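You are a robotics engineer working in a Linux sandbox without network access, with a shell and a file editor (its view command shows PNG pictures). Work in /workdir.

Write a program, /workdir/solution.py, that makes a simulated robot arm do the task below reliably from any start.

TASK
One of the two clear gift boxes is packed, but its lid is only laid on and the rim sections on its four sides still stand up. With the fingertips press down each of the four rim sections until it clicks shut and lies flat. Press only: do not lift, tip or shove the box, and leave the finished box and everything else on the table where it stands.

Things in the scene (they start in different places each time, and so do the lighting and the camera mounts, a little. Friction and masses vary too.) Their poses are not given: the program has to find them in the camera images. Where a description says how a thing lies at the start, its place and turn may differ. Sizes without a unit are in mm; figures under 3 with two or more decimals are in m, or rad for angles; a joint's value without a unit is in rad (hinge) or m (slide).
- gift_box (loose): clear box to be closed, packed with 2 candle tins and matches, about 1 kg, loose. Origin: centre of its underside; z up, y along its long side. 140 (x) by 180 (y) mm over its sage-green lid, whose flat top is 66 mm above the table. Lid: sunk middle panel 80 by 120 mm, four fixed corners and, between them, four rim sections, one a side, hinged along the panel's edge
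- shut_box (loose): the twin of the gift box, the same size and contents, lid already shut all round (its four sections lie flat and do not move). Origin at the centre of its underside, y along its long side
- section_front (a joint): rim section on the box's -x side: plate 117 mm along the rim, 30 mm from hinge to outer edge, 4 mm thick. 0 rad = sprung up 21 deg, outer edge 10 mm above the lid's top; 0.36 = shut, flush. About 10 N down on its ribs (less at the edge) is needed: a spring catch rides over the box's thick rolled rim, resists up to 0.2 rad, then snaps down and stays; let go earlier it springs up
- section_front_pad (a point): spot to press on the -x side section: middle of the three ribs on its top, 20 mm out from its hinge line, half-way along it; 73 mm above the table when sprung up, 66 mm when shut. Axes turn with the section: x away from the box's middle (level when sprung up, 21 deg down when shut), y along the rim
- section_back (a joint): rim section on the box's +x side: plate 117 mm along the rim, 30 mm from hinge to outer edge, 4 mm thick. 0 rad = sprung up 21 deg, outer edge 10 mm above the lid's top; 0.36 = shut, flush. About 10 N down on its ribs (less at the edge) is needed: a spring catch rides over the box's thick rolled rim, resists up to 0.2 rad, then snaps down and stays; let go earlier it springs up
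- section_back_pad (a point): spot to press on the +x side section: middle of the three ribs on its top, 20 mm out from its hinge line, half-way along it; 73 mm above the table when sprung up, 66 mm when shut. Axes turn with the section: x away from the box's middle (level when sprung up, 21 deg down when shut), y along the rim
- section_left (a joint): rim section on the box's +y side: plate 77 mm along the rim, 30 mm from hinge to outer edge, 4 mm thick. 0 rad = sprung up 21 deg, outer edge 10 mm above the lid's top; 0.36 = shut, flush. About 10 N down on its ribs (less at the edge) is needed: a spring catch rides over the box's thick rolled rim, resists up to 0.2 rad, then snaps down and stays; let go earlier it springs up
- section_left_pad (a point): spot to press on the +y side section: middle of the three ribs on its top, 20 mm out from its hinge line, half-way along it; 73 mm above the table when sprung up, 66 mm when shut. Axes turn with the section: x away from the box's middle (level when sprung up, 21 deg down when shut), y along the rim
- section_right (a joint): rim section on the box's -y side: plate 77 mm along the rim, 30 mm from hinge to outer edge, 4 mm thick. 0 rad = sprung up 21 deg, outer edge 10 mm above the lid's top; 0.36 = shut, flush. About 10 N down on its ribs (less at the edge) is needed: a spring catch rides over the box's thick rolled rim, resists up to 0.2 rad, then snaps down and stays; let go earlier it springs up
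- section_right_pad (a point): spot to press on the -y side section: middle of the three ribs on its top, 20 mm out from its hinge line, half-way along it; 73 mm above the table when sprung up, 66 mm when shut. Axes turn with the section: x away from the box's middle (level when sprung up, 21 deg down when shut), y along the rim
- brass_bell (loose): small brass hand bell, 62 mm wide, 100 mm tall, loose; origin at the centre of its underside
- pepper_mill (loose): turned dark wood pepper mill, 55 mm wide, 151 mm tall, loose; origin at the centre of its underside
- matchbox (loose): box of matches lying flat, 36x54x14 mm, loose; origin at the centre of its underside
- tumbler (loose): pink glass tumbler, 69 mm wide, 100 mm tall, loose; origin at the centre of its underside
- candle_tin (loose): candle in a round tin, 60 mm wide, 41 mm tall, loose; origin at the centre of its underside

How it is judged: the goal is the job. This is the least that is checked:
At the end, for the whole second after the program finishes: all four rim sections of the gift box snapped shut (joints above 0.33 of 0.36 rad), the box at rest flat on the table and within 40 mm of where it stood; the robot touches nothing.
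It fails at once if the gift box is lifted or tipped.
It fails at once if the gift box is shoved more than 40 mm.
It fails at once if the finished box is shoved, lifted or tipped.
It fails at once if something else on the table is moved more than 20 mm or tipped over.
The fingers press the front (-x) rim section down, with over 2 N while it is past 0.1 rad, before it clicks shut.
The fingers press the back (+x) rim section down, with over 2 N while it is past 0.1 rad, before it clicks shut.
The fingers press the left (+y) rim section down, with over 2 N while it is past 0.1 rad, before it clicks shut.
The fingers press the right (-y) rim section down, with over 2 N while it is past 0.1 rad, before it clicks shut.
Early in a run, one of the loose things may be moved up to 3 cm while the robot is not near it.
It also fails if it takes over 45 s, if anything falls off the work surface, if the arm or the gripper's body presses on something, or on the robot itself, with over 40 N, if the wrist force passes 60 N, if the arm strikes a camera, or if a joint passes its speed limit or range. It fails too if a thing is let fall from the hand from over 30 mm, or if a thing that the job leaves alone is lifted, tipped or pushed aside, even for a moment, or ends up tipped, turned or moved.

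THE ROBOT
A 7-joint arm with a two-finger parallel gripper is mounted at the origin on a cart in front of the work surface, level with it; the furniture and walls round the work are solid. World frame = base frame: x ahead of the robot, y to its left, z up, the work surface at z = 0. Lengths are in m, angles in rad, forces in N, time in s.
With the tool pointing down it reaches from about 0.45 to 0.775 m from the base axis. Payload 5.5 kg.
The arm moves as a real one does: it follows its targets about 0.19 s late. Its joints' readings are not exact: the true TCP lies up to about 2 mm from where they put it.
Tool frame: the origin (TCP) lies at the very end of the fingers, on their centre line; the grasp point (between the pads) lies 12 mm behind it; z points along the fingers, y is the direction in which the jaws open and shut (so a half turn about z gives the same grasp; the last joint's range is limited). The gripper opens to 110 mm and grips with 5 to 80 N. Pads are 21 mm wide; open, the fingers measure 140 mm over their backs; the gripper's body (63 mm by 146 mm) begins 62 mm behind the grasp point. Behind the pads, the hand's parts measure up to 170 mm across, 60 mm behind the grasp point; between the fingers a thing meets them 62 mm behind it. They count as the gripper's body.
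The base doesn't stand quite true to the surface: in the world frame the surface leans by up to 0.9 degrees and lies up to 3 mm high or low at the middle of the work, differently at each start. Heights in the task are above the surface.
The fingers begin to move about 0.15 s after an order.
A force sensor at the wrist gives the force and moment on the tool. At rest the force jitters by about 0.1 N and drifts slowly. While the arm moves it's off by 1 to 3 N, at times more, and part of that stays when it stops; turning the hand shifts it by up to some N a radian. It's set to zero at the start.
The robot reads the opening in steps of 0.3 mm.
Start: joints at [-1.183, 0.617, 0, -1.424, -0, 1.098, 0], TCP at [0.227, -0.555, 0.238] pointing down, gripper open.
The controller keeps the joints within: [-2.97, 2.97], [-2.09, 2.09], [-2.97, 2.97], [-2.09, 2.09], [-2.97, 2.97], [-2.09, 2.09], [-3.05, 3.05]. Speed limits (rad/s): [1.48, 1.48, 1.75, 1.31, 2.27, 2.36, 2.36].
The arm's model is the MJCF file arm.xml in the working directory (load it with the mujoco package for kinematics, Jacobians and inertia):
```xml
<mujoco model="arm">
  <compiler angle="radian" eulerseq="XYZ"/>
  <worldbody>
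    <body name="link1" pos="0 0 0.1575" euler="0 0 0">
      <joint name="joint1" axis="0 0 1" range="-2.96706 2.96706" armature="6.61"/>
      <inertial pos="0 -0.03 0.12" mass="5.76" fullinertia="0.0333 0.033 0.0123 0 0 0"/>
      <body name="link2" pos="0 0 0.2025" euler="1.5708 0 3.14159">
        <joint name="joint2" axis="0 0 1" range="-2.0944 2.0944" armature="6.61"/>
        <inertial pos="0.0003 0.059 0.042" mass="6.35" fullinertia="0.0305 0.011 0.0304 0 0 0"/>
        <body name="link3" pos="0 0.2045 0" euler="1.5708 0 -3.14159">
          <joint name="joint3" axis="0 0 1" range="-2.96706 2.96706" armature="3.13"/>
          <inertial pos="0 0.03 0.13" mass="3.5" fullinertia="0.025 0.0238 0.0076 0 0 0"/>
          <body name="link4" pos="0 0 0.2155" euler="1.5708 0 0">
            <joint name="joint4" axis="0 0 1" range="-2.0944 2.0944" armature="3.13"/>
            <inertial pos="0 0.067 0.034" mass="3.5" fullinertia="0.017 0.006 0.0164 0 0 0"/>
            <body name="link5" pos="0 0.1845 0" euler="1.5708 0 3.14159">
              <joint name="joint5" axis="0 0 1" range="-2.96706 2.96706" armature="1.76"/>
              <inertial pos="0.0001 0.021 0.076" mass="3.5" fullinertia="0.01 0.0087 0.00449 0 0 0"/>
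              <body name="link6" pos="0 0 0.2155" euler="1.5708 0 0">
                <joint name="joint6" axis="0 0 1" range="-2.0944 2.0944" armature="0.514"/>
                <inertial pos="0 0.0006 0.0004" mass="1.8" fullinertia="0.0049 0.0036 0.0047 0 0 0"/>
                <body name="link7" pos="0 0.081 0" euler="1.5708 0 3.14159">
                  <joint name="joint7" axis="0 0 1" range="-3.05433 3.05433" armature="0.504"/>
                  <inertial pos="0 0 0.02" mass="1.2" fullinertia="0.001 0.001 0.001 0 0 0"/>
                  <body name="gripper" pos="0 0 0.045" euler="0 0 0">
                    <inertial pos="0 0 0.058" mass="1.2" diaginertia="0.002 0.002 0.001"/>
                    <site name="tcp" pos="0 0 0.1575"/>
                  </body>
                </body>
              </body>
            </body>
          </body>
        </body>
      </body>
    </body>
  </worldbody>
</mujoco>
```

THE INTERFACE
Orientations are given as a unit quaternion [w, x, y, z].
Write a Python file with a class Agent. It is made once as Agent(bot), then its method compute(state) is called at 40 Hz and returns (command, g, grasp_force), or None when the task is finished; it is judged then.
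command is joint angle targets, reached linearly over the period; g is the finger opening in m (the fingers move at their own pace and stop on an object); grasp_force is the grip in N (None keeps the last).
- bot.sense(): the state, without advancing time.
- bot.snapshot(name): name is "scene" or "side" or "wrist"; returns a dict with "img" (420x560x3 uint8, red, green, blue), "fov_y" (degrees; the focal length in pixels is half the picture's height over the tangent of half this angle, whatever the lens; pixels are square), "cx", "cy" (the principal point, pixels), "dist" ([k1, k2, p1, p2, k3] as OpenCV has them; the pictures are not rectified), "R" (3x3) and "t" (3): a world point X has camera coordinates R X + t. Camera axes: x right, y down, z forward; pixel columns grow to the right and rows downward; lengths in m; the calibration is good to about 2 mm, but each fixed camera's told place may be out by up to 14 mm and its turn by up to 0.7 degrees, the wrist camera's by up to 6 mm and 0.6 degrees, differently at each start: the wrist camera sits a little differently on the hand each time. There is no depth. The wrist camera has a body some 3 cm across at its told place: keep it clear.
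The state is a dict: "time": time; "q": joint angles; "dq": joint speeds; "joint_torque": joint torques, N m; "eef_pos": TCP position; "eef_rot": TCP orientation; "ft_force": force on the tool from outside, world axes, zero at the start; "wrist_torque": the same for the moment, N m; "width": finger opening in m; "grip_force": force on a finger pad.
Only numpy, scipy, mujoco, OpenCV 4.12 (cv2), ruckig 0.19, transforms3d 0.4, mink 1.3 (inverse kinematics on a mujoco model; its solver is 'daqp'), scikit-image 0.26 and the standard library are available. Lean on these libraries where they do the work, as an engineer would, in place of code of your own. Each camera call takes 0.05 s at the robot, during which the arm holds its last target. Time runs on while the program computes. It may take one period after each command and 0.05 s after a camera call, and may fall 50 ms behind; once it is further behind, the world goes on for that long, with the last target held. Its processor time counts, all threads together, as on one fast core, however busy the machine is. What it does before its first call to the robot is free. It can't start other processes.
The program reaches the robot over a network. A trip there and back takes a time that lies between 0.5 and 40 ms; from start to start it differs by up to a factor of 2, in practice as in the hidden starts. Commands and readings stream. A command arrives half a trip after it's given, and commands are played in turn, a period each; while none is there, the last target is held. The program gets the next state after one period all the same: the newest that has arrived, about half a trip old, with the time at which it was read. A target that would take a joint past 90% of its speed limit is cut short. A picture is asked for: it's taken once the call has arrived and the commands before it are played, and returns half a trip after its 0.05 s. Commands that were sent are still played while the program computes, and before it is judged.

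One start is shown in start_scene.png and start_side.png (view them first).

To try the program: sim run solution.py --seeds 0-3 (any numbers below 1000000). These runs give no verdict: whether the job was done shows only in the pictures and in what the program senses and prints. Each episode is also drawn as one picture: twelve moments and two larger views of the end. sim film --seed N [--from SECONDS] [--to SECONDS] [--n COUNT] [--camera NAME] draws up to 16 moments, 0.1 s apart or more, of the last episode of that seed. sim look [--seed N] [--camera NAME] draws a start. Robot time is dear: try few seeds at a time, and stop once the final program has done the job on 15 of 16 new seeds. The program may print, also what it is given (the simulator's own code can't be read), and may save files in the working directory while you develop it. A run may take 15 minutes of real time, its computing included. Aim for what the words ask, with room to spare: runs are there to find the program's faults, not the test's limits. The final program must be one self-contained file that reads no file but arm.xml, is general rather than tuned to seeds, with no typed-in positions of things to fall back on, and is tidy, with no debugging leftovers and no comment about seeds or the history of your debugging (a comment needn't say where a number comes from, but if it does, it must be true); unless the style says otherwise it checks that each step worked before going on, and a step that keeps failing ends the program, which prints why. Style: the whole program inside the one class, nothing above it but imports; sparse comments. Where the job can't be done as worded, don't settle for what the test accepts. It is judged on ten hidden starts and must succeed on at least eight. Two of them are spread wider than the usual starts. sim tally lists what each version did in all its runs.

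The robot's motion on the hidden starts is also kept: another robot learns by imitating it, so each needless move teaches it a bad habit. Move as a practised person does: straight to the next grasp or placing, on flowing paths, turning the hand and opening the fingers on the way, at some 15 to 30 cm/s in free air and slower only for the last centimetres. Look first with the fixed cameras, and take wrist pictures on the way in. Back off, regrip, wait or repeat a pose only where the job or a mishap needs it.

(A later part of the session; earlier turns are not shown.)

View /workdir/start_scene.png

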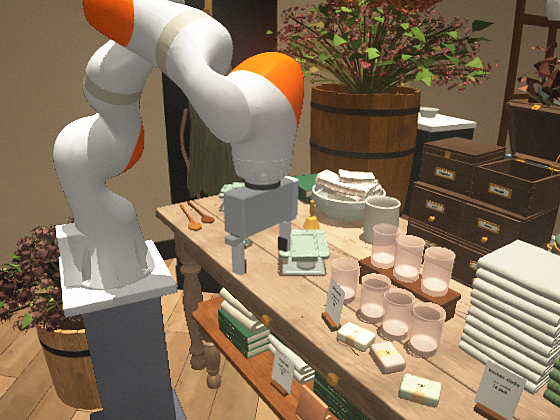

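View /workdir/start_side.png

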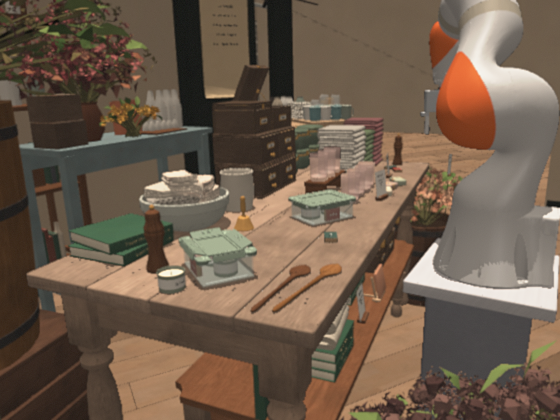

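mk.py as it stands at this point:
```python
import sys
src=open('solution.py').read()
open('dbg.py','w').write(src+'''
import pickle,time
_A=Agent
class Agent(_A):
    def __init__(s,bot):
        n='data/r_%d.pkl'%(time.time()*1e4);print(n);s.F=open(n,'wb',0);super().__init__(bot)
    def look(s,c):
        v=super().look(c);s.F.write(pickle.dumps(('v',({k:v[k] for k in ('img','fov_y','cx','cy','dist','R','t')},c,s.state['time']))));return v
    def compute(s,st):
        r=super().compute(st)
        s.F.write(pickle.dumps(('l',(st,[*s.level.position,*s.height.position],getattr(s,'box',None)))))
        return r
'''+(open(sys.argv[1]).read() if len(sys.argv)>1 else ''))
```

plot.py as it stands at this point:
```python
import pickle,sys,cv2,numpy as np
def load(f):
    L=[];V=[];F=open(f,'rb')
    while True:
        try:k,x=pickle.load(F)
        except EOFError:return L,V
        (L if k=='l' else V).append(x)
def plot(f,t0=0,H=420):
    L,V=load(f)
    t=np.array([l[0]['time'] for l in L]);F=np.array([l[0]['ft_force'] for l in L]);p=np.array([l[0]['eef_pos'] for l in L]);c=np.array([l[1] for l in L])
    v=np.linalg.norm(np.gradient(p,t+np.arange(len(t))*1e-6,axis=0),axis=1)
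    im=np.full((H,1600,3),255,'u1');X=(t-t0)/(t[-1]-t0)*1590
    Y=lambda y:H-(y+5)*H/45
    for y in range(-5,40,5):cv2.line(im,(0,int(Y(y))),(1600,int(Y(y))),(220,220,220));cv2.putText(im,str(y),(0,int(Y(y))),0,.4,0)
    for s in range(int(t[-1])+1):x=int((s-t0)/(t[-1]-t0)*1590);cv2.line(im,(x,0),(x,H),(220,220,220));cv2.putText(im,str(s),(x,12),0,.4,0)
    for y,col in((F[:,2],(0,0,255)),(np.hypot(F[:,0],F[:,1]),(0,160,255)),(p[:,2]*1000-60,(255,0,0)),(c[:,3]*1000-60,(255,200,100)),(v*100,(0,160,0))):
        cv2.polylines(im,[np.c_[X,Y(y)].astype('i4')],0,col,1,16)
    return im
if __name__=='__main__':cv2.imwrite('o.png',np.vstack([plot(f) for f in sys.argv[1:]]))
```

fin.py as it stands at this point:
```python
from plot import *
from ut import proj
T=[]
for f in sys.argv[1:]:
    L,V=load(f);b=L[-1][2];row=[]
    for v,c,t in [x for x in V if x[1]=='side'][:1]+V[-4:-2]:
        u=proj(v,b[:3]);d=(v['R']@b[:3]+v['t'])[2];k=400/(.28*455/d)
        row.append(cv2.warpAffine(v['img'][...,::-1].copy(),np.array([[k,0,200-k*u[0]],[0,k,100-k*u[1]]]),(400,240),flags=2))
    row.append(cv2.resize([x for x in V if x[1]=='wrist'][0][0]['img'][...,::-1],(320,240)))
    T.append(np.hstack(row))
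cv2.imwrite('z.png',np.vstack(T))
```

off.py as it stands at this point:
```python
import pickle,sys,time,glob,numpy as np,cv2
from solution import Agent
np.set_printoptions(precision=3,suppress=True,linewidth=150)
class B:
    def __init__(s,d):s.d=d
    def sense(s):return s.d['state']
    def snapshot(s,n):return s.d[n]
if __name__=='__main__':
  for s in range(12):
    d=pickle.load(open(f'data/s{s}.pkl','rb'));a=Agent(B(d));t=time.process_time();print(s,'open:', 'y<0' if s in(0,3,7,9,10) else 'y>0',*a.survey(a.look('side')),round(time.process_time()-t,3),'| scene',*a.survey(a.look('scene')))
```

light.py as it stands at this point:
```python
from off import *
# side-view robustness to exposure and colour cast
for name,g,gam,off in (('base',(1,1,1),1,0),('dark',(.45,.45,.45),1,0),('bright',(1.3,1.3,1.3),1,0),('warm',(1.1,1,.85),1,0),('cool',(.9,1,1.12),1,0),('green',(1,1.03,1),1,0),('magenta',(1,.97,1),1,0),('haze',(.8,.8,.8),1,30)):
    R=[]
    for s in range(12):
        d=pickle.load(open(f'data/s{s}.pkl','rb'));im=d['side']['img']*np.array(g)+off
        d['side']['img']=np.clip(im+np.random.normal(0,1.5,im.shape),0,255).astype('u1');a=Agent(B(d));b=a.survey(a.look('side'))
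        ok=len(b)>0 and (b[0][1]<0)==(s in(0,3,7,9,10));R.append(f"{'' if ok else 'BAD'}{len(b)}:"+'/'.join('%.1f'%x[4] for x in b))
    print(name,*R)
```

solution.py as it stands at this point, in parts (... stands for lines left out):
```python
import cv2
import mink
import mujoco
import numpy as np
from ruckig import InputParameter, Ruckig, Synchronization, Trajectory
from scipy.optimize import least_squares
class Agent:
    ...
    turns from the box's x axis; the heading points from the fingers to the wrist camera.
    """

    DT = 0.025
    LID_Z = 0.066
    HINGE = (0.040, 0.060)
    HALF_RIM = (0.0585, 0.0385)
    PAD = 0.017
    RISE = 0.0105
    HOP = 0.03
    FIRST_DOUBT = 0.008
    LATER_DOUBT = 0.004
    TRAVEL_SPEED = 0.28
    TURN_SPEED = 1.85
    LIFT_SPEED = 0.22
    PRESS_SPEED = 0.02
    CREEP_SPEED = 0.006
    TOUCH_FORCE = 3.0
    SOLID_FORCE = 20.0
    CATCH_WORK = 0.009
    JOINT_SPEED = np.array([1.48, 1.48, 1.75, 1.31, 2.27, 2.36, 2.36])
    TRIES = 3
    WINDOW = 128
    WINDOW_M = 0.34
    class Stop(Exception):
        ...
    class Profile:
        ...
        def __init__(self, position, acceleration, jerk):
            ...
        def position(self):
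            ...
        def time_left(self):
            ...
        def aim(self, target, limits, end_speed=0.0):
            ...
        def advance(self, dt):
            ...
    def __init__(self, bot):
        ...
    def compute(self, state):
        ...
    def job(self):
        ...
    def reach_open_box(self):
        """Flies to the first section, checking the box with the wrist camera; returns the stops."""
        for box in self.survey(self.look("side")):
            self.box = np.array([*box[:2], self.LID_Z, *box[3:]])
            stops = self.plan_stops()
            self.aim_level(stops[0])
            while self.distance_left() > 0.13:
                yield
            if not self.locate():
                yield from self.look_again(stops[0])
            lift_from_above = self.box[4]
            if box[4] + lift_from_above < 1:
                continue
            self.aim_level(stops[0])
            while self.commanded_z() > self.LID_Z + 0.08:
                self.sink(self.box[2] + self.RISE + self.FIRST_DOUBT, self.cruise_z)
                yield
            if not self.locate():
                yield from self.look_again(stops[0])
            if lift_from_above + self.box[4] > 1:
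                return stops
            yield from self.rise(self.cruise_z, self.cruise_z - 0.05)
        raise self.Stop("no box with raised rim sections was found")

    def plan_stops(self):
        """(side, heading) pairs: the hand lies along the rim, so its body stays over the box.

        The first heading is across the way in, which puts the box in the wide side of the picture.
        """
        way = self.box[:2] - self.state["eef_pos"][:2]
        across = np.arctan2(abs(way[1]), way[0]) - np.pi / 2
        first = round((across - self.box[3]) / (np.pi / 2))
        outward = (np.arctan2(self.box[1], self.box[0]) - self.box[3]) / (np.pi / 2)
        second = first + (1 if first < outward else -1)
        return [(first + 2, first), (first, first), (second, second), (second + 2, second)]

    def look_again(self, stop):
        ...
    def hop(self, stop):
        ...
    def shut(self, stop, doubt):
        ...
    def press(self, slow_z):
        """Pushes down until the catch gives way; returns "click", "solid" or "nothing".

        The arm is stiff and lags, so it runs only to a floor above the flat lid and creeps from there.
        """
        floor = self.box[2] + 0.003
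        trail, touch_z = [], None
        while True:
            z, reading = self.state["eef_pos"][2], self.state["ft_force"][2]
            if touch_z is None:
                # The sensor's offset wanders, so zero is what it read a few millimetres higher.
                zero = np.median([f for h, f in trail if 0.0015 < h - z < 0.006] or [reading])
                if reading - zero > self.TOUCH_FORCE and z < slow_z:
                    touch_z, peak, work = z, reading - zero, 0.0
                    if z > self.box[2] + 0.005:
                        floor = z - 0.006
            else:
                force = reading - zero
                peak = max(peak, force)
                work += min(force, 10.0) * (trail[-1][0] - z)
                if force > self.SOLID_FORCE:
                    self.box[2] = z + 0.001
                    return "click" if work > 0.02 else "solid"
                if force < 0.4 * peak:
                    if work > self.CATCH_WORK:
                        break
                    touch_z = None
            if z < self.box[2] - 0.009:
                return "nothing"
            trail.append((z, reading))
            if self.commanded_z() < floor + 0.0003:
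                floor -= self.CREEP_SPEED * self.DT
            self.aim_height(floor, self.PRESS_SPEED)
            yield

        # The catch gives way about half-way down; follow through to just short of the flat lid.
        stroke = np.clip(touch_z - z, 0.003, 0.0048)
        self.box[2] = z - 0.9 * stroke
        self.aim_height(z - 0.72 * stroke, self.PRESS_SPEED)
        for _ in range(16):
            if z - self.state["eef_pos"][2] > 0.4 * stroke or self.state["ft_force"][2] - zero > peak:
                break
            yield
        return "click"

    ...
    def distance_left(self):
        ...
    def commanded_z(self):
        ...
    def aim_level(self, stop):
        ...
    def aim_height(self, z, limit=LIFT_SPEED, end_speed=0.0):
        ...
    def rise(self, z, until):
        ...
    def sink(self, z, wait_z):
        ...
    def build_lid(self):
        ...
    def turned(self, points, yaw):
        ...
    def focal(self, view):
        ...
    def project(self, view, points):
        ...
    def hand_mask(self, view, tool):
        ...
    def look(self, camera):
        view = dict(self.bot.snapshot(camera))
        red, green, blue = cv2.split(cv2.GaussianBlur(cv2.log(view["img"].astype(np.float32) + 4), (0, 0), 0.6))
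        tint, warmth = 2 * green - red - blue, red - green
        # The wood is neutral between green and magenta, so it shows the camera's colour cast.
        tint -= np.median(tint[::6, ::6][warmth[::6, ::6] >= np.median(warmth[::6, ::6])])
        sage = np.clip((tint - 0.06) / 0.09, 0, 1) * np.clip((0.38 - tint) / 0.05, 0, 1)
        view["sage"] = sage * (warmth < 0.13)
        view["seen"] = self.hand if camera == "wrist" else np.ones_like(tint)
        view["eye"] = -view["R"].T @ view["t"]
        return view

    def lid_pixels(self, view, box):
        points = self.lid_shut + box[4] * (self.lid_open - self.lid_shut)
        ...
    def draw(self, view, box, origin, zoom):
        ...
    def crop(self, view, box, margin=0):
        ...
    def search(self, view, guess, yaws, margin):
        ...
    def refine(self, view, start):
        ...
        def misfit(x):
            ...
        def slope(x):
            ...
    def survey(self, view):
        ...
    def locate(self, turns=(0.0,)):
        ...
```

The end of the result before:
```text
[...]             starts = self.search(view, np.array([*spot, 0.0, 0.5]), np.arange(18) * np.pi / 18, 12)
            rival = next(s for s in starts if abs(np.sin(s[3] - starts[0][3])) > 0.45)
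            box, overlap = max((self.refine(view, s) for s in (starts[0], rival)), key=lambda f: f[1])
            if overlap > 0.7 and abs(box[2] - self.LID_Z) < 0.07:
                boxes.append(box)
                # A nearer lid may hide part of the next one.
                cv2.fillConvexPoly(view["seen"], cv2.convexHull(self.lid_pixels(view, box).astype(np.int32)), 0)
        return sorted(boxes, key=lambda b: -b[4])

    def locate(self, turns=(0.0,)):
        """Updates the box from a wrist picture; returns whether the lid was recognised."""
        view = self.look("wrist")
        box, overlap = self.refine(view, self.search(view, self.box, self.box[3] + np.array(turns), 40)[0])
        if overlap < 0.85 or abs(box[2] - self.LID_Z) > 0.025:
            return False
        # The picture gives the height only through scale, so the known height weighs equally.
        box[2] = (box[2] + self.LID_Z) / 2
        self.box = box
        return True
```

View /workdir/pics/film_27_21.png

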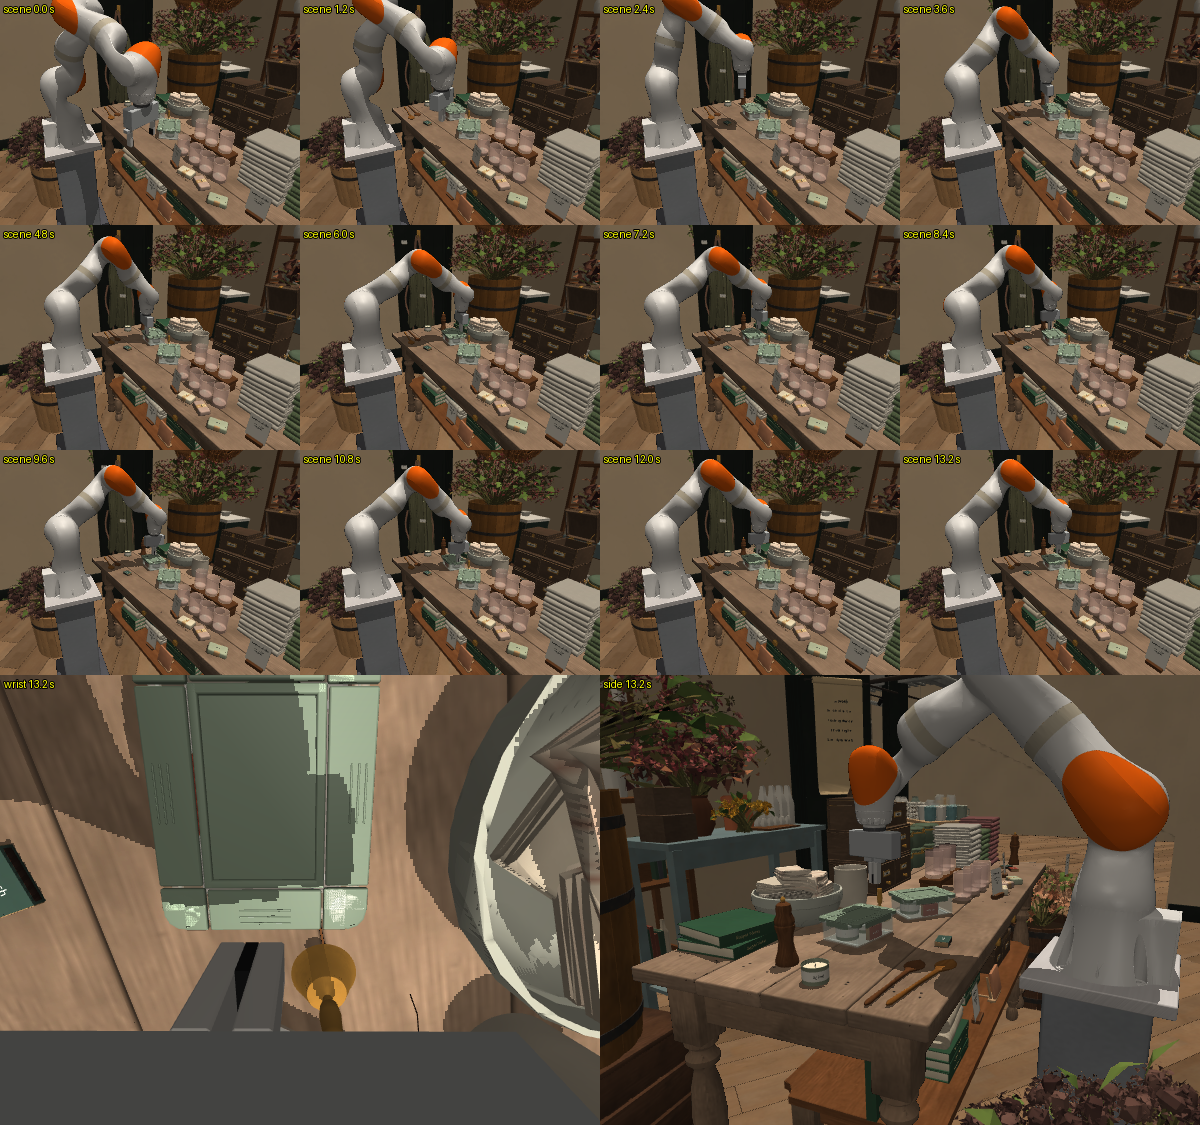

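```bash
cd /workdir; python - <<'E'
s=open('solution.py').read()
s=s.replace("self.sink(self.box[2] + self.RISE + self.FIRST_DOUBT, self.cruise_z)","self.sink(self.LID_Z + 0.045, self.cruise_z)")
s=s.replace("np.arctan2(abs(way[1]), way[0]) - np.pi / 2","np.arctan(-way[0] / way[1])")
s=s.replace("work > 0.02 else","work > 2 * self.CATCH_WORK else")
s=s.replace("lift_from_above","first_lift")
s=s.replace("            if box[4] + first_lift < 1:","            if (box[4] + first_lift) / 2 < 0.5:").replace("            if first_lift + self.box[4] > 1:","            if (first_lift + self.box[4]) / 2 > 0.5:")
open('solution.py','w').write(s)
E
cp x2.txt x3.txt; cat >> x3.txt <<'E'
    def reach_open_box(s):
        s.limits=[mink.ConfigurationLimit(s.arm.model,min_distance_from_limits=0.11)]
        s.stops=yield from super().reach_open_box();return s.stops
    def shut(s,stop,d):
        yield from super().shut(stop,d)
        print('  tilt',np.degrees(np.arccos(-s.arm.data.site_xmat[0][8])).round(1))
        if stop==s.stops[-1]:
            yield from s.hop(stop);yield from super().shut(stop,d)
E
python mk.py x3.txt; sim run dbg.py --seeds 7 & OMP_NUM_THREADS=1 python mock.py 200 | tail -n +7; wait; python plot.py $(ls data/r_* | tail -1);  python fin.py $(ls data/r_* | tail -1)
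```

View /workdir/o.png

```text
seed 7: ran (17.72 s, 0.11 s of it while the program computed)
  peaks (forces smoothed over 0.04 s; joint_speed as a share of its limit): {'wrist_N': 31.11, 'joint_speed': 0.71}
  printed:
    data/r_17992222033350.pkl
    survey [ 0.464 -0.203  0.058  2.816  1.038] [0.592 0.239 0.068 0.097 0.081]
    wrist t=1.36 [ 0.4525 -0.1901  0.0625  2.8184  0.9463] 0.884 True
    wrist t=1.98 [ 0.4503 -0.1937  0.064   2.8198  0.9462] 0.916 True
    press t=3.61 click lid 64.0 -> 63.2 peak 7.7 ticks 48
      tilt 3.0
    press t=5.33 click lid 63.2 -> 63.9 peak 7.7 ticks 37
      tilt 0.0
    press t=7.63 click lid 63.9 -> 62.2 peak 8.3 ticks 42
      tilt 0.0
    press t=9.38 click lid 62.2 -> 65.2 peak 5.1 ticks 32
      tilt 0.0
    press t=11.36 solid lid 65.2 -> 66.3 peak 21.8 ticks 54
    no click on side 3: felt solid
    wrist t=12.66 [ 0.4535 -0.1965  0.0627  2.8203  0.5151] 0.894 True
    press t=15.21 solid lid 66.3 -> 66.4 peak 23.3 ticks 62
    no click on side 3: felt solid
    all four rim sections are shut
    final side [ 0.477 -0.231  0.049  2.864  0.266] [0.588 0.244 0.07  0.096 0.105]
seed 7 drawn, picture: /workdir/pics/film_28_7.png
1 run
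70 ok=True t=15.7 box=[0.52 0.14] fmax=34 v=0.71 q7=1.6 tilt=0.0 shares=[0.86 1.   1.  ] no click on side 1: felt solid;no click on side 1: felt solid;
200 200 [[0.66666667 0.77777778]
 [0.75308642 0.81481481]
 [0.97530864 1.        ]] 0.9139344052632891 33.81199418296538
```

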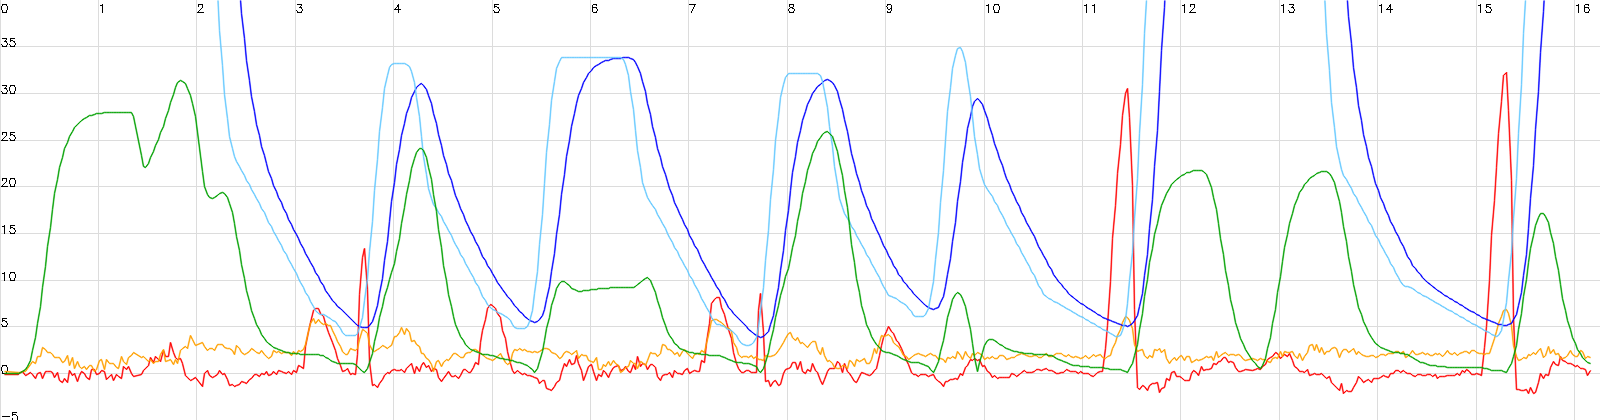

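```bash
cd /workdir; cat > t2.py <<'E'
from off import *
from plot import load
d=pickle.load(open('data/s5.pkl','rb'));a=Agent(B(d));T=[]
fs=sorted(glob.glob('data/r_*'))
for f in (fs[-1],fs[-3]):
    L,V=load(f)
    for v,c,t in [x for x in V if x[1]=='wrist'][:2]:
        d['wrist']=v;w=a.look('wrist');r,g,b=cv2.split(cv2.GaussianBlur(cv2.log(v["img"].astype(np.float32)+4),(0,0),.6));t=2*g-r-b;wm=r-g
        print(np.median(t[wm>=np.median(wm)]),np.median(t[w['sage']>.5]),np.median(t[380:,:400]))
        T.append(np.vstack([v['img'][...,::-1],cv2.cvtColor((w['sage']*255).astype('u1'),cv2.COLOR_GRAY2BGR)]))
cv2.imwrite('z.png',cv2.resize(np.hstack(T),None,fx=.75,fy=.75))
E
python t2.py
```

View /workdir/z.png

```text
0.061653614 0.22633338 -0.017490625
0.042026997 0.22994184 -0.016683578
0.046478033 0.23607397 0.0109272
0.04696703 0.23237514 0.01718998
```

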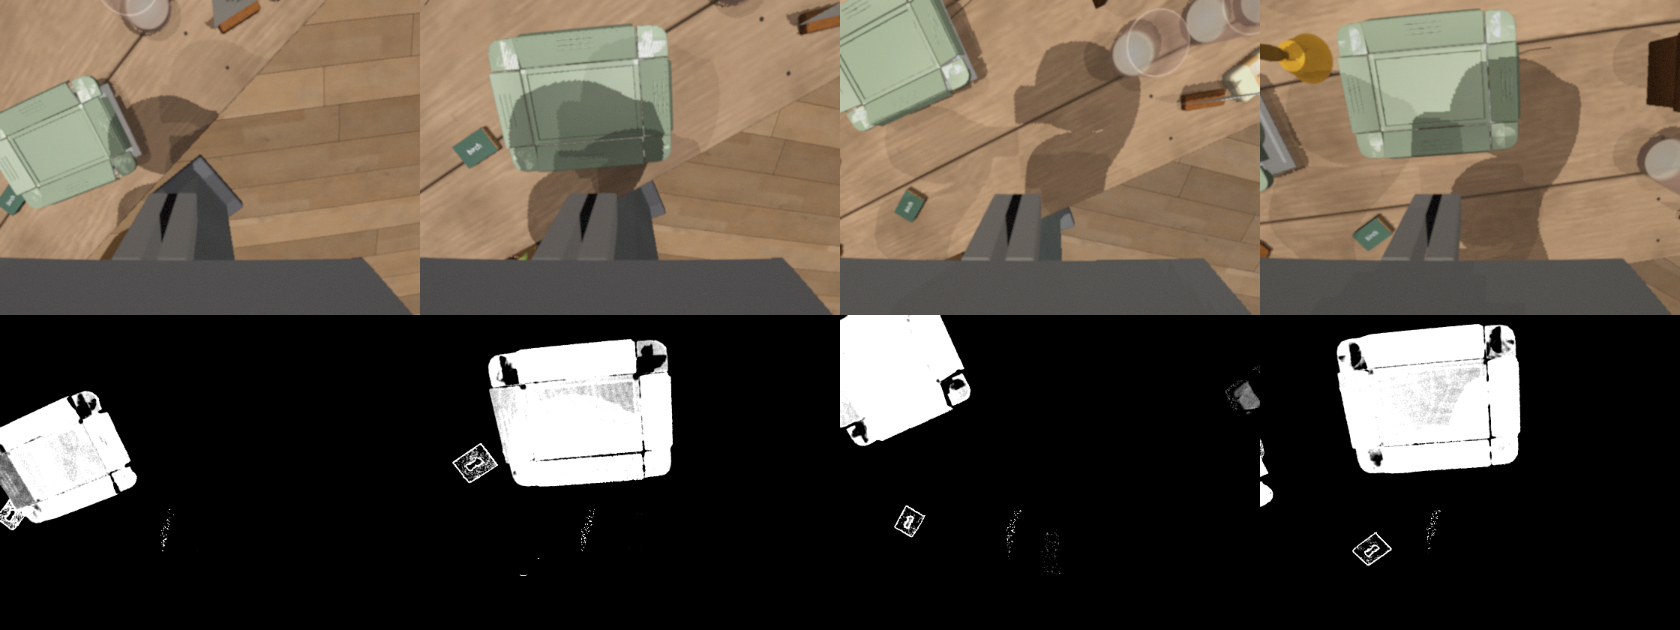

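```bash
cd /workdir; python - <<'E'
s=open('solution.py').read()
a=s.index("        # The wood is neutral");b=s.index('        view["eye"] =')
s=s[:a]+'''        view["seen"] = self.hand if camera == "wrist" else np.ones_like(tint)
        # The grey hand, or else the wood, shows the camera's colour cast.
        neutral = self.hand == 0 if camera == "wrist" else warmth >= np.median(warmth[::6, ::6])
        tint -= np.median(tint[neutral][::20])
        view["sage"] = np.clip((tint - 0.06) / 0.09, 0, 1) * np.clip((0.38 - tint) / 0.05, 0, 1) * (warmth < 0.13)
'''+s[b:]
s=s.replace("PAD = 0.017","PAD = 0.018").replace("z - 0.9 * stroke","z - 0.7 * stroke").replace("z - 0.72 * stroke","z - 0.6 * stroke").replace("> 0.4 * stroke","> 0.35 * stroke")
s=s.replace("# The catch gives way about half-way down; follow through to just short of the flat lid.","# Follow through so that the catch is well over the rim, stopping short of the flat lid.")
open('solution.py','w').write(s)
E
cat > t.py <<'E'
from off import *
from plot import load
d=pickle.load(open('data/s5.pkl','rb'));a=Agent(B(d))
for f in sorted(glob.glob('data/r_*')):
    L,V=load(f);b=L[-1][2].copy();b[2]=.066;b[4]=.9
    for v,c,t in V[:-4]:
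        if c!='wrist':continue
        o=[];im=v['img']
        for k,dy in ((1,0),(1.3,0),(.5,0),((1.1,1,.85),0),((.9,1,1.12),0),(1,1.57)):
            d['wrist']=dict(v,img=np.clip(im*np.array(k)+np.random.normal(0,1,im.shape),0,255).astype('u1'));w=a.look('wrist')
            x,ov=a.refine(w,a.search(w,b,[b[3]+dy],40)[0]);o.append('%.2f(%2.0fmm z%2.0f L%.1f)'%(ov,np.linalg.norm(x[:2]-b[:2])*1e3,x[2]*1e3,x[4]))
        print(f[-10:-4],*o)
E
OMP_NUM_THREADS=1 python t.py;OMP_NUM_THREADS=1 python light.py | grep -c BAD; OMP_NUM_THREADS=1 python mock.py 200 | tail -n +7
```

```text
652072 0.97( 3mm z56 L0.9) 0.94( 3mm z56 L1.0) 0.97( 4mm z56 L1.0) 0.97( 5mm z54 L0.9) 0.97( 3mm z57 L0.9) 0.83(10mm z27 L1.4)
652072 0.98( 0mm z58 L0.9) 0.97( 0mm z58 L0.9) 0.98( 0mm z58 L0.8) 0.98( 0mm z55 L1.0) 0.98( 0mm z58 L0.9) 0.78(15mm z17 L3.1)
652105 0.96( 2mm z66 L0.8) 0.93( 2mm z65 L0.8) 0.95( 2mm z66 L0.8) 0.96( 2mm z64 L0.8) 0.96( 2mm z66 L0.8) 0.76(18mm z61 L0.9)
652105 0.95( 0mm z63 L0.9) 0.95( 0mm z63 L0.9) 0.95( 0mm z63 L0.9) 0.95( 0mm z62 L0.9) 0.95( 0mm z63 L0.9) 0.80(23mm z68 L1.9)
652105 0.96( 0mm z64 L0.9) 0.96( 0mm z64 L0.9) 0.96( 0mm z63 L0.9) 0.96( 0mm z62 L0.9) 0.97( 0mm z63 L1.0) 0.80(23mm z70 L1.9)
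663878 0.97( 3mm z61 L1.1) 0.91( 4mm z60 L1.2) 0.96( 3mm z62 L1.1) 0.97( 4mm z60 L1.1) 0.97( 3mm z62 L1.1) 0.93(33mm z96 L1.0)
663878 0.97( 0mm z66 L0.9) 0.95( 0mm z66 L0.9) 0.97( 0mm z66 L0.9) 0.97( 0mm z65 L0.9) 0.97( 0mm z66 L1.0) 0.80(22mm z72 L2.4)
665235 0.98( 1mm z71 L1.0) 0.98( 1mm z70 L1.0) 0.98( 1mm z70 L1.0) 0.98( 2mm z70 L0.9) 0.98( 1mm z70 L1.0) 0.80(22mm z68 L1.4)
665235 0.98( 0mm z71 L1.0) 0.98( 0mm z70 L1.0) 0.98( 0mm z70 L1.0) 0.98( 0mm z69 L1.0) 0.98( 0mm z70 L1.0) 0.82(21mm z68 L2.7)
318500 0.95( 4mm z58 L1.2) 0.95( 4mm z57 L1.3) 0.95( 5mm z57 L1.3) 0.95( 5mm z57 L1.2) 0.95( 4mm z58 L1.2) 0.93(31mm z95 L1.0)
318500 0.95( 0mm z61 L0.9) 0.94( 0mm z61 L0.9) 0.94( 0mm z61 L0.9) 0.95( 0mm z61 L0.9) 0.95( 0mm z61 L0.9) 0.81(26mm z68 L1.7)
328148 0.97( 3mm z68 L0.9) 0.95( 4mm z66 L1.1) 0.97( 3mm z68 L0.9) 0.97( 4mm z67 L0.9) 0.97( 3mm z68 L0.9) 0.80(38mm z109 L1.0)
328148 0.98( 0mm z71 L0.9) 0.96( 0mm z70 L1.0) 0.98( 0mm z70 L0.9) 0.97( 0mm z69 L0.9) 0.98( 0mm z71 L1.0) 0.81(21mm z65 L2.8)
033350 0.95( 4mm z66 L0.8) 0.92( 4mm z65 L0.9) 0.95( 4mm z65 L0.9) 0.95( 4mm z65 L0.8) 0.95( 4mm z66 L0.8) 0.75(24mm z67 L0.8)
033350 0.94( 4mm z64 L0.9) 0.94( 4mm z64 L0.9) 0.94( 4mm z64 L0.9) 0.94( 4mm z63 L0.9) 0.94( 4mm z64 L0.9) 0.80(30mm z71 L2.2)
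033350 0.94( 0mm z62 L0.5) 0.92( 0mm z62 L0.5) 0.93( 0mm z62 L0.5) 0.94( 0mm z60 L0.4) 0.94( 0mm z62 L0.5) 0.77(13mm z 7 L3.3)
0
70 ok=True t=15.8 box=[0.52 0.14] fmax=32 v=0.72 q7=1.6 tilt=0.0 shares=[0.85 1.   1.  ] no click on side 1: felt solid;no click on side 1: felt solid;
200 200 [[0.66666667 0.77777778]
 [0.75246914 0.80246914]
 [0.97530864 1.        ]] 0.9180622895103213 32.3590308612759
```

```bash
cd /workdir; sim run solution.py --seeds 1000-1007
```

```text
seed 1000: ran (11.42 s, 0.08 s of it while the program computed)
  peaks (forces smoothed over 0.04 s; joint_speed as a share of its limit): {'wrist_N': 7.34, 'joint_speed': 0.72}
  printed:
    all four rim sections are shut
seed 1001: ran (12.98 s, 0.07 s of it while the program computed)
  peaks (forces smoothed over 0.04 s; joint_speed as a share of its limit): {'wrist_N': 8.84, 'joint_speed': 0.73}
  printed:
    all four rim sections are shut
seed 1002: ran (11.92 s, 0.07 s of it while the program computed)
  peaks (forces smoothed over 0.04 s; joint_speed as a share of its limit): {'wrist_N': 8.2, 'joint_speed': 0.72}
  printed:
    all four rim sections are shut
seed 1003: ran (12.41 s, 0.12 s of it while the program computed)
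  peaks (forces smoothed over 0.04 s; joint_speed as a share of its limit): {'wrist_N': 7.96, 'joint_speed': 0.7}
  printed:
    all four rim sections are shut
seed 1004: ran (13.45 s, 0.14 s of it while the program computed)
  peaks (forces smoothed over 0.04 s; joint_speed as a share of its limit): {'wrist_N': 7.83, 'joint_speed': 0.72}
  printed:
    all four rim sections are shut
seed 1005: ran (12.76 s)
  peaks (forces smoothed over 0.04 s; joint_speed as a share of its limit): {'wrist_N': 9.67, 'joint_speed': 0.71}
  printed:
    all four rim sections are shut
seed 1006: ran (11.39 s, 0.06 s of it while the program computed)
  peaks (forces smoothed over 0.04 s; joint_speed as a share of its limit): {'wrist_N': 8.27, 'joint_speed': 0.71}
  printed:
    all four rim sections are shut
seed 1007: ran (12.25 s, 0.07 s of it while the program computed)
  peaks (forces smoothed over 0.04 s; joint_speed as a share of its limit): {'wrist_N': 8.04, 'joint_speed': 0.72}
  printed:
    all four rim sections are shut
seed 1000 drawn, picture: /workdir/pics/film_36_1000.png
seed 1001 drawn, picture: /workdir/pics/film_36_1001.png
seed 1002 drawn, picture: /workdir/pics/film_36_1002.png
seed 1003 drawn, picture: /workdir/pics/film_36_1003.png
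seed 1004 drawn, picture: /workdir/pics/film_36_1004.png
seed 1005 drawn, picture: /workdir/pics/film_36_1005.png
seed 1006 drawn, picture: /workdir/pics/film_36_1006.png
seed 1007 drawn, picture: /workdir/pics/film_36_1007.png
8 run
```

```bash
cd /workdir; sim run solution.py --seeds 1008-1015 | grep -v drawn; python - <<'E'
import cv2,glob,numpy as np
for k,rng in enumerate((range(1000,1008),range(1008,1016))):
    T=[]
    for s in rng:
        im=cv2.imread(sorted(glob.glob(f'pics/film_*_{s}.png'))[-1])
        w=cv2.resize(im[675:,:600],(300,225));sd=cv2.resize(im[675+185:675+335,600+130:600+410],(840,450),interpolation=2)
        st=cv2.resize(im[60:150,100:220],(300,225),interpolation=2)
        cv2.putText(sd,str(s),(5,25),0,.8,(0,255,255),2);T.append(np.hstack([sd,np.vstack([w,st])]))
    cv2.imwrite(f'end{k}.png',cv2.resize(np.vstack([np.hstack(T[i:i+2]) for i in range(0,8,2)]),None,fx=.85,fy=.85,interpolation=3))
E
```

View /workdir/end0.png

View /workdir/end1.png

```text
seed 1008: ran (12.34 s, 0.08 s of it while the program computed)
  peaks (forces smoothed over 0.04 s; joint_speed as a share of its limit): {'wrist_N': 9.56, 'joint_speed': 0.71}
  printed:
    all four rim sections are shut
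seed 1009: ran (13.52 s, 0.07 s of it while the program computed)
  peaks (forces smoothed over 0.04 s; joint_speed as a share of its limit): {'wrist_N': 9.01, 'joint_speed': 0.74}
  printed:
    all four rim sections are shut
seed 1010: ran (11.28 s, 0.07 s of it while the program computed)
  peaks (forces smoothed over 0.04 s; joint_speed as a share of its limit): {'wrist_N': 8.31, 'joint_speed': 0.72}
  printed:
    all four rim sections are shut
seed 1011: ran (11.72 s, 0.09 s of it while the program computed)
  peaks (forces smoothed over 0.04 s; joint_speed as a share of its limit): {'wrist_N': 7.6, 'joint_speed': 0.72}
  printed:
    all four rim sections are shut
seed 1012: ran (13.2 s, 0.07 s of it while the program computed)
  peaks (forces smoothed over 0.04 s; joint_speed as a share of its limit): {'wrist_N': 9.45, 'joint_speed': 0.72}
  printed:
    all four rim sections are shut
seed 1013: ran (13.22 s, 0.09 s of it while the program computed)
  peaks (forces smoothed over 0.04 s; joint_speed as a share of its limit): {'wrist_N': 7.99, 'joint_speed': 0.72}
  printed:
    all four rim sections are shut
seed 1014: ran (12.31 s, 0.1 s of it while the program computed)
  peaks (forces smoothed over 0.04 s; joint_speed as a share of its limit): {'wrist_N': 8.12, 'joint_speed': 0.7}
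  printed:
    all four rim sections are shut
seed 1015: ran (11.78 s, 0.07 s of it while the program computed)
  peaks (forces smoothed over 0.04 s; joint_speed as a share of its limit): {'wrist_N': 9.13, 'joint_speed': 0.72}
  printed:
    all four rim sections are shut
8 run
```

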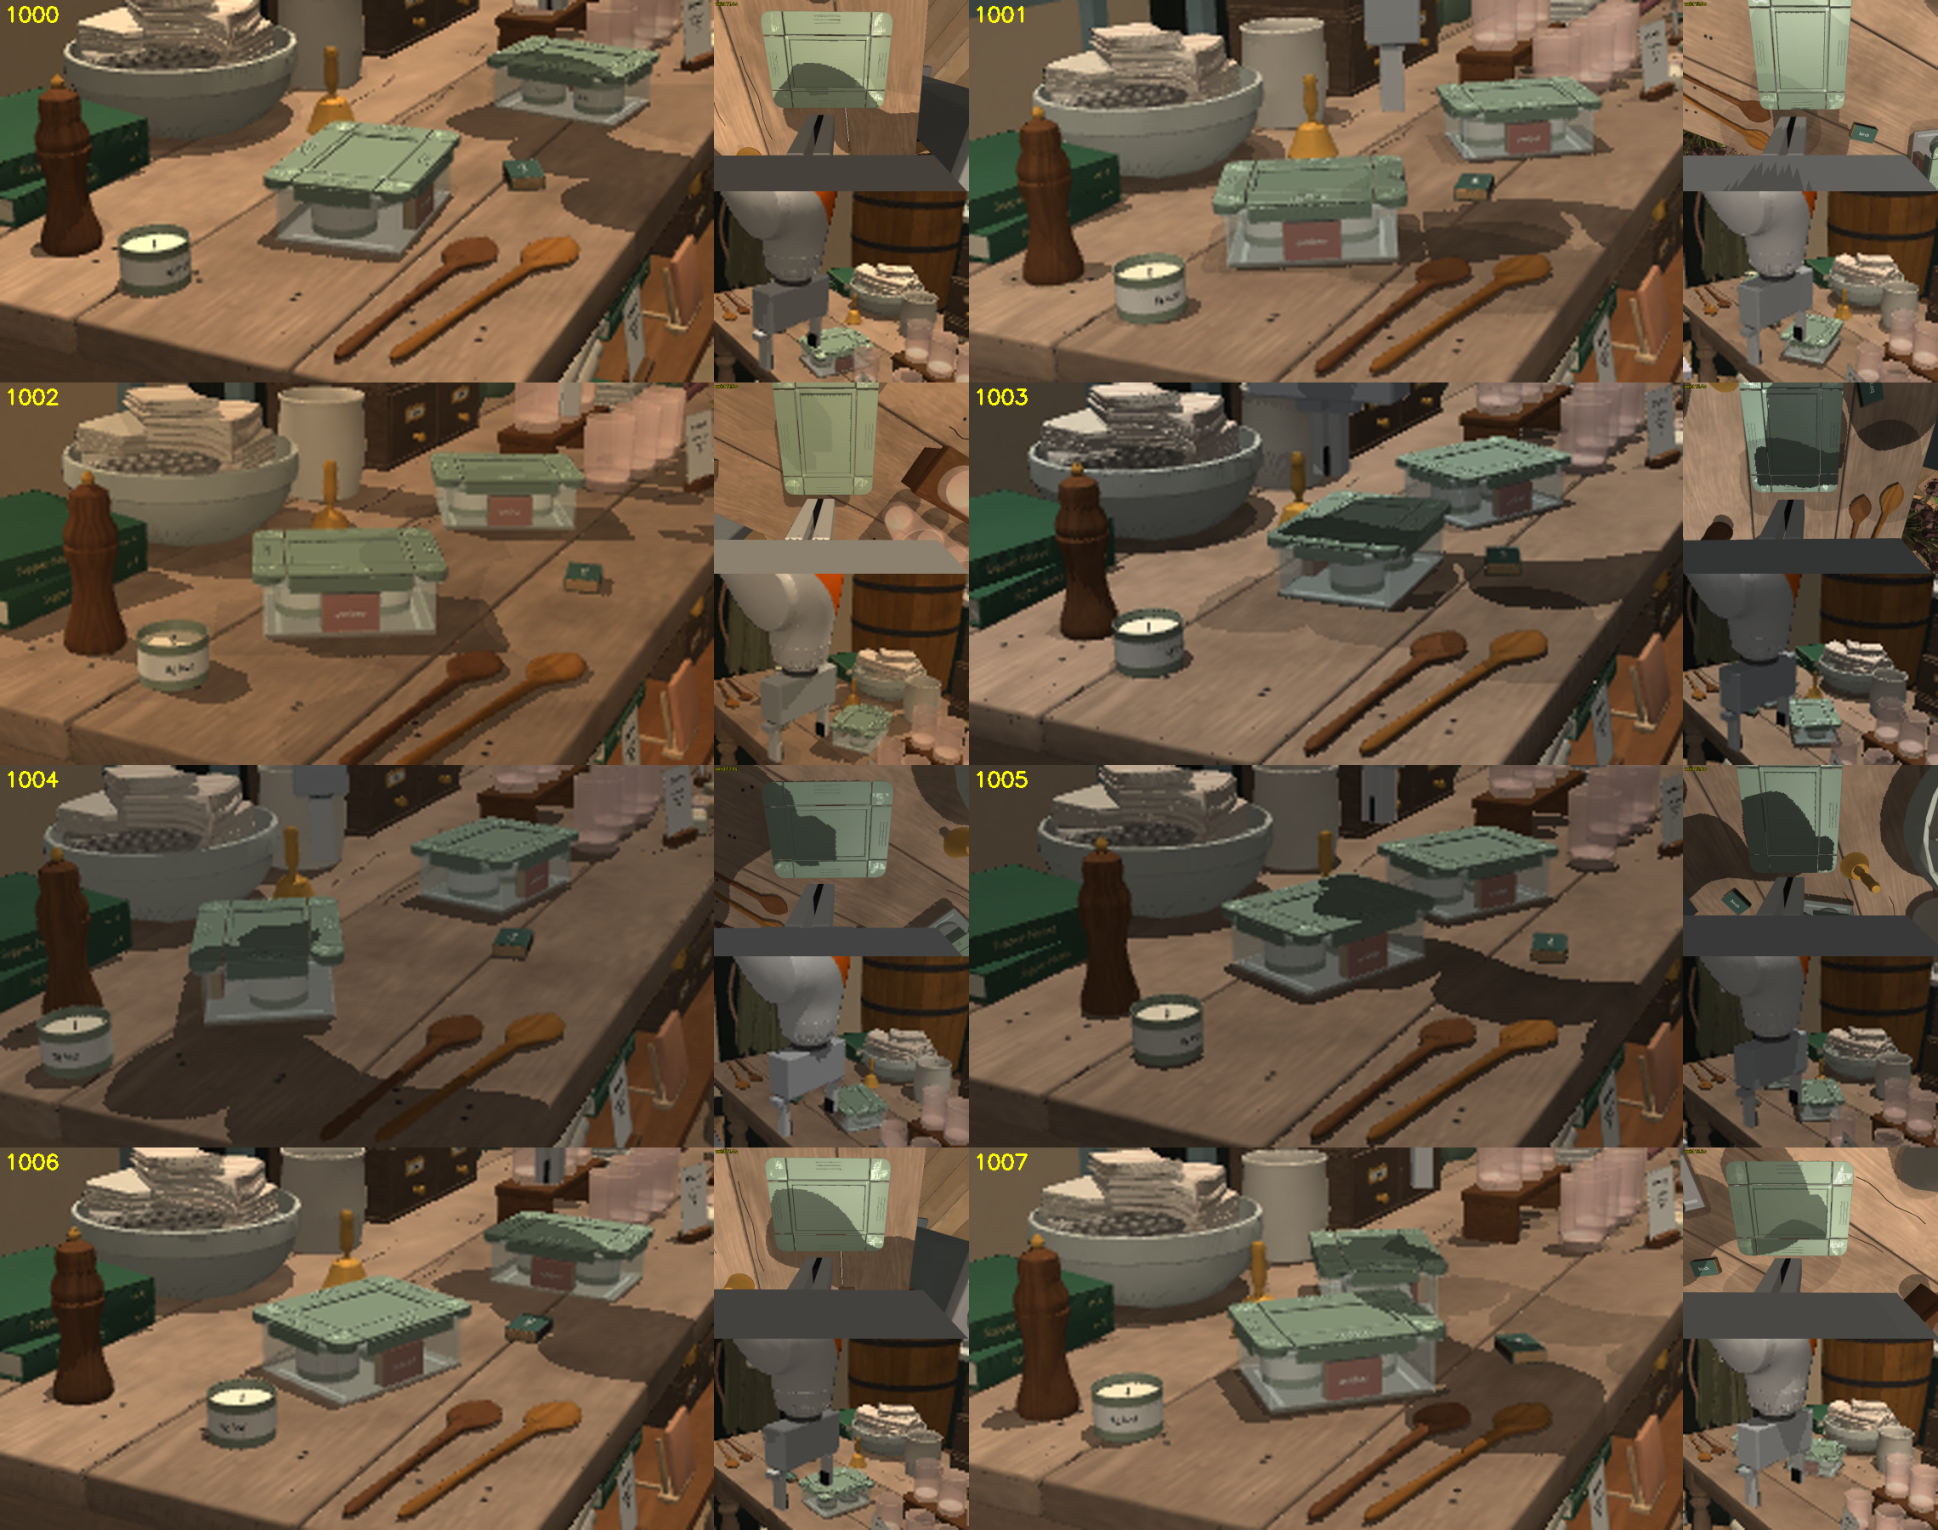

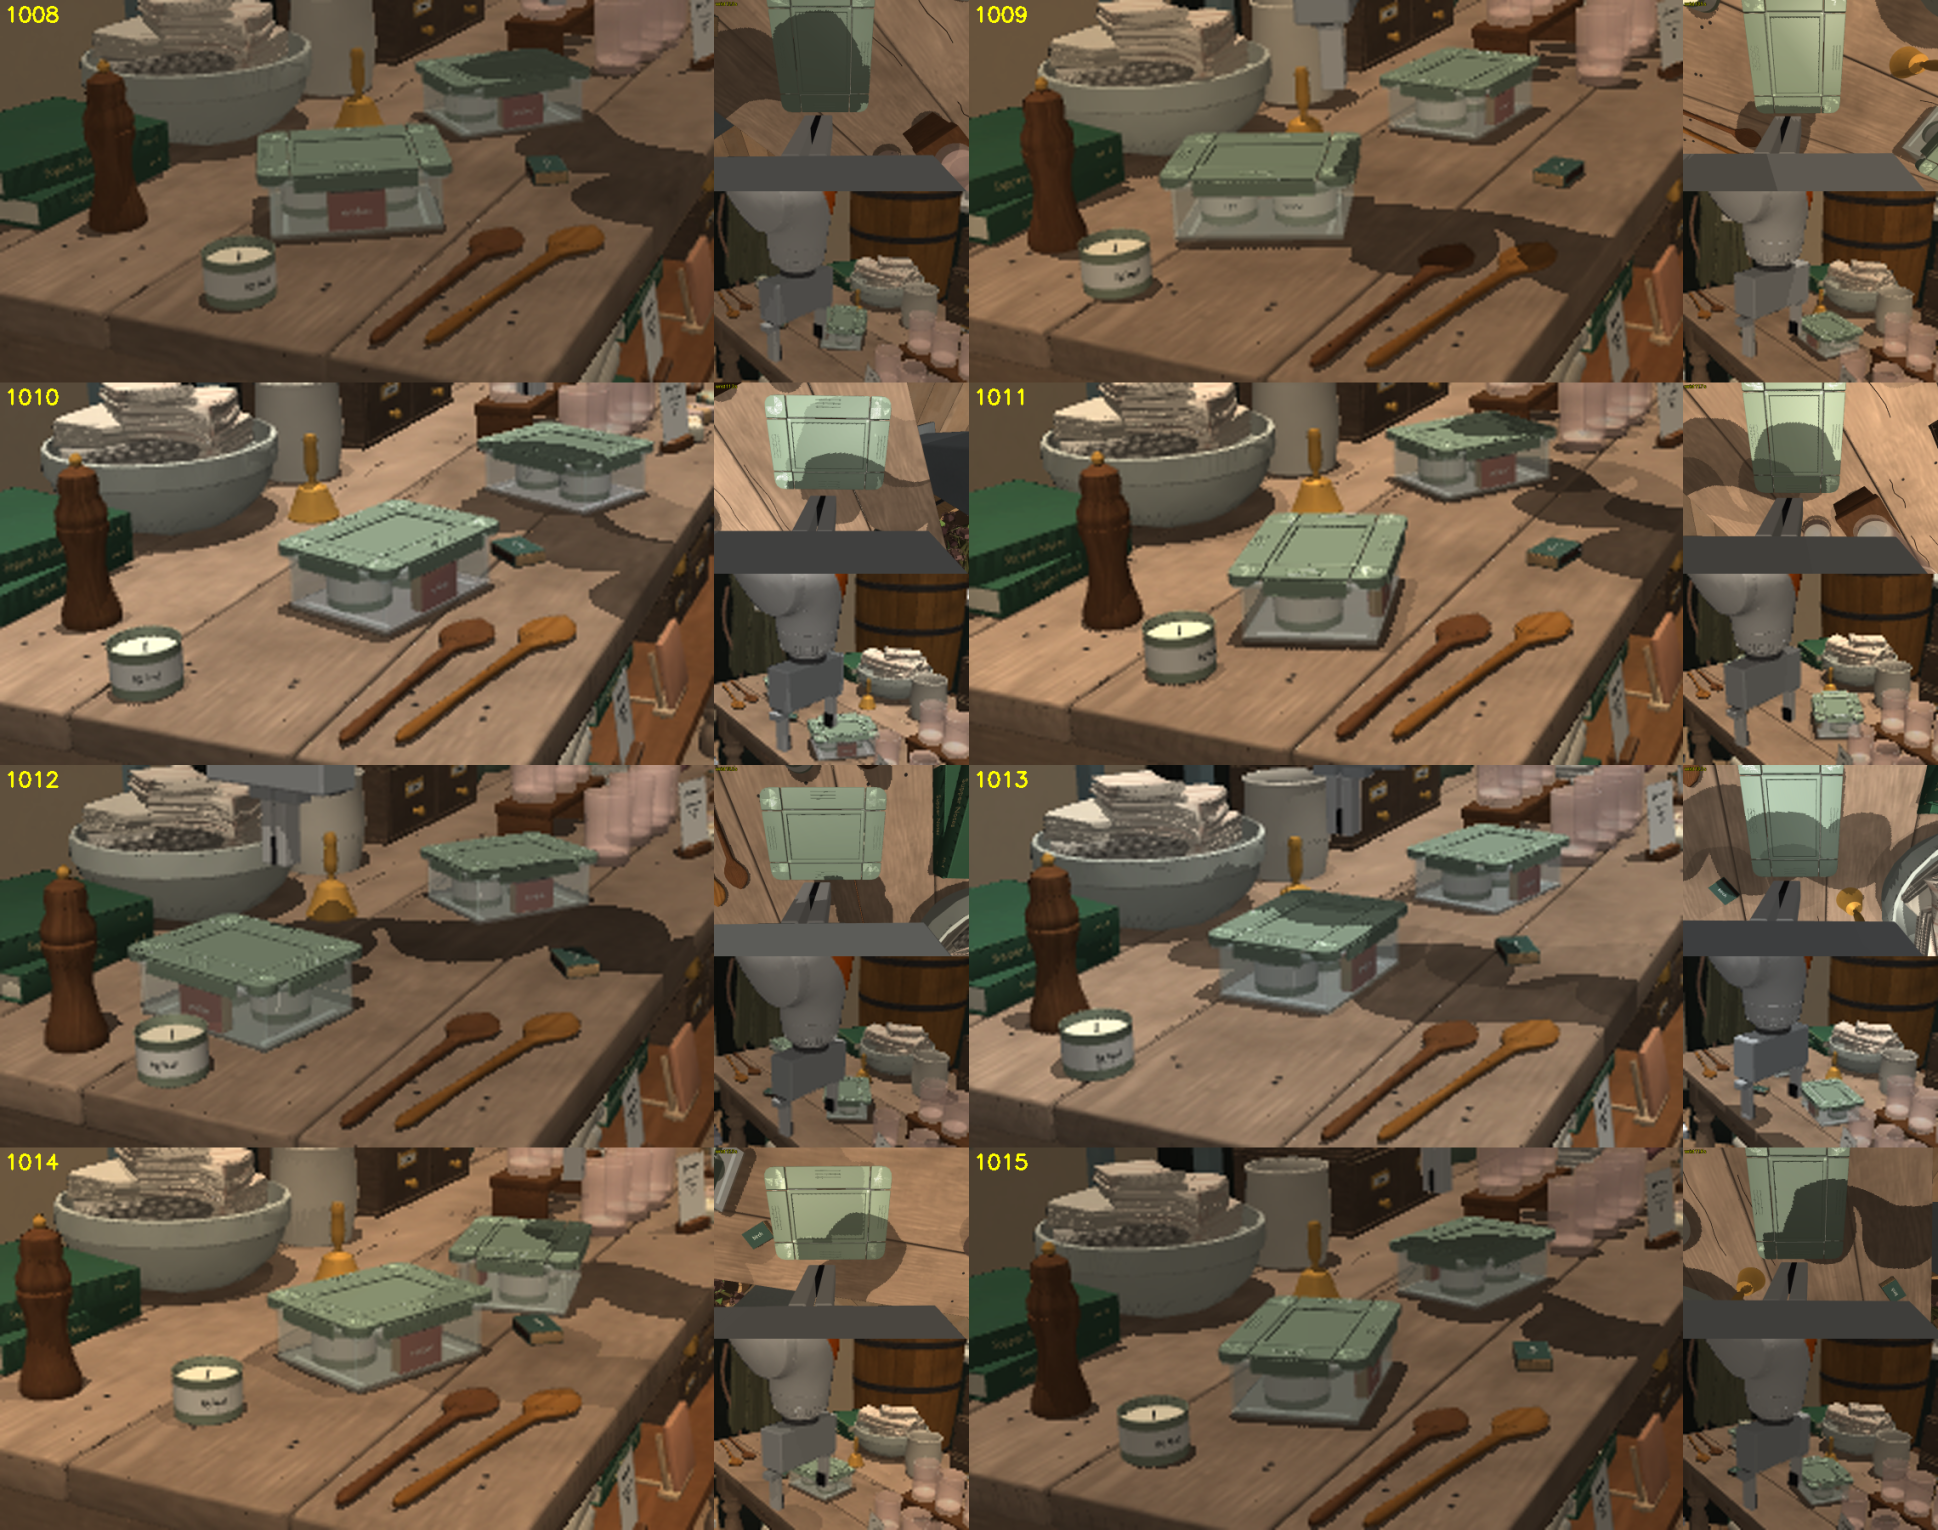

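```bash
cd /workdir; sim tally | cut -c1-200 | tail -40; mkdir -p dev; for f in *.py *.txt *.out o.png z.png w?.png m_*.png end?.png data; do [ "$f" != solution.py ] && mv $f dev/; done; rm -rf __pycache__; ls; grep -n "open(\|seed\|pickle" solution.py
```

```text
version 1, probe.py: 2 runs, on seeds 0-1; peak wrist force 0 N, highest fall 0 mm, largest shift of a thing to be left alone 0 mm
version 2, probe.py: 10 runs, on seeds 2-11; peak wrist force 0 N, highest fall 0 mm, largest shift of a thing to be left alone 0 mm
version 3, survey.py: 4 runs, on seeds 0,5,7,11; peak wrist force 2 N, highest fall 0 mm, largest shift of a thing to be left alone 0 mm
version 4, dbg.py: 2 runs, on seeds 0-1; peak wrist force 63 N, highest fall 0 mm, largest shift of a thing to be left alone 2 mm
version 5, dbg.py: 1 runs, on seeds 1; peak wrist force 61 N, highest fall 0 mm, largest shift of a thing to be left alone 2 mm
version 6, dbg.py: 2 runs, on seeds 0-1; peak wrist force 9 N, highest fall 0 mm, largest shift of a thing to be left alone 1 mm
version 7, dbg.py: 6 runs, on seeds 7,11,20-23; peak wrist force 8 N, highest fall 0 mm, largest shift of a thing to be left alone 1 mm
version 8, dbg.py: 1 runs, on seeds 7; peak wrist force 31 N, highest fall 0 mm, largest shift of a thing to be left alone 1 mm
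version 9, solution.py as it stands: 16 runs, on seeds 1000-1015; peak wrist force 10 N, highest fall 0 mm, largest shift of a thing to be left alone 1 mm
arm.xml
dev
pics
solution.py
start_scene.png
start_side.png
```

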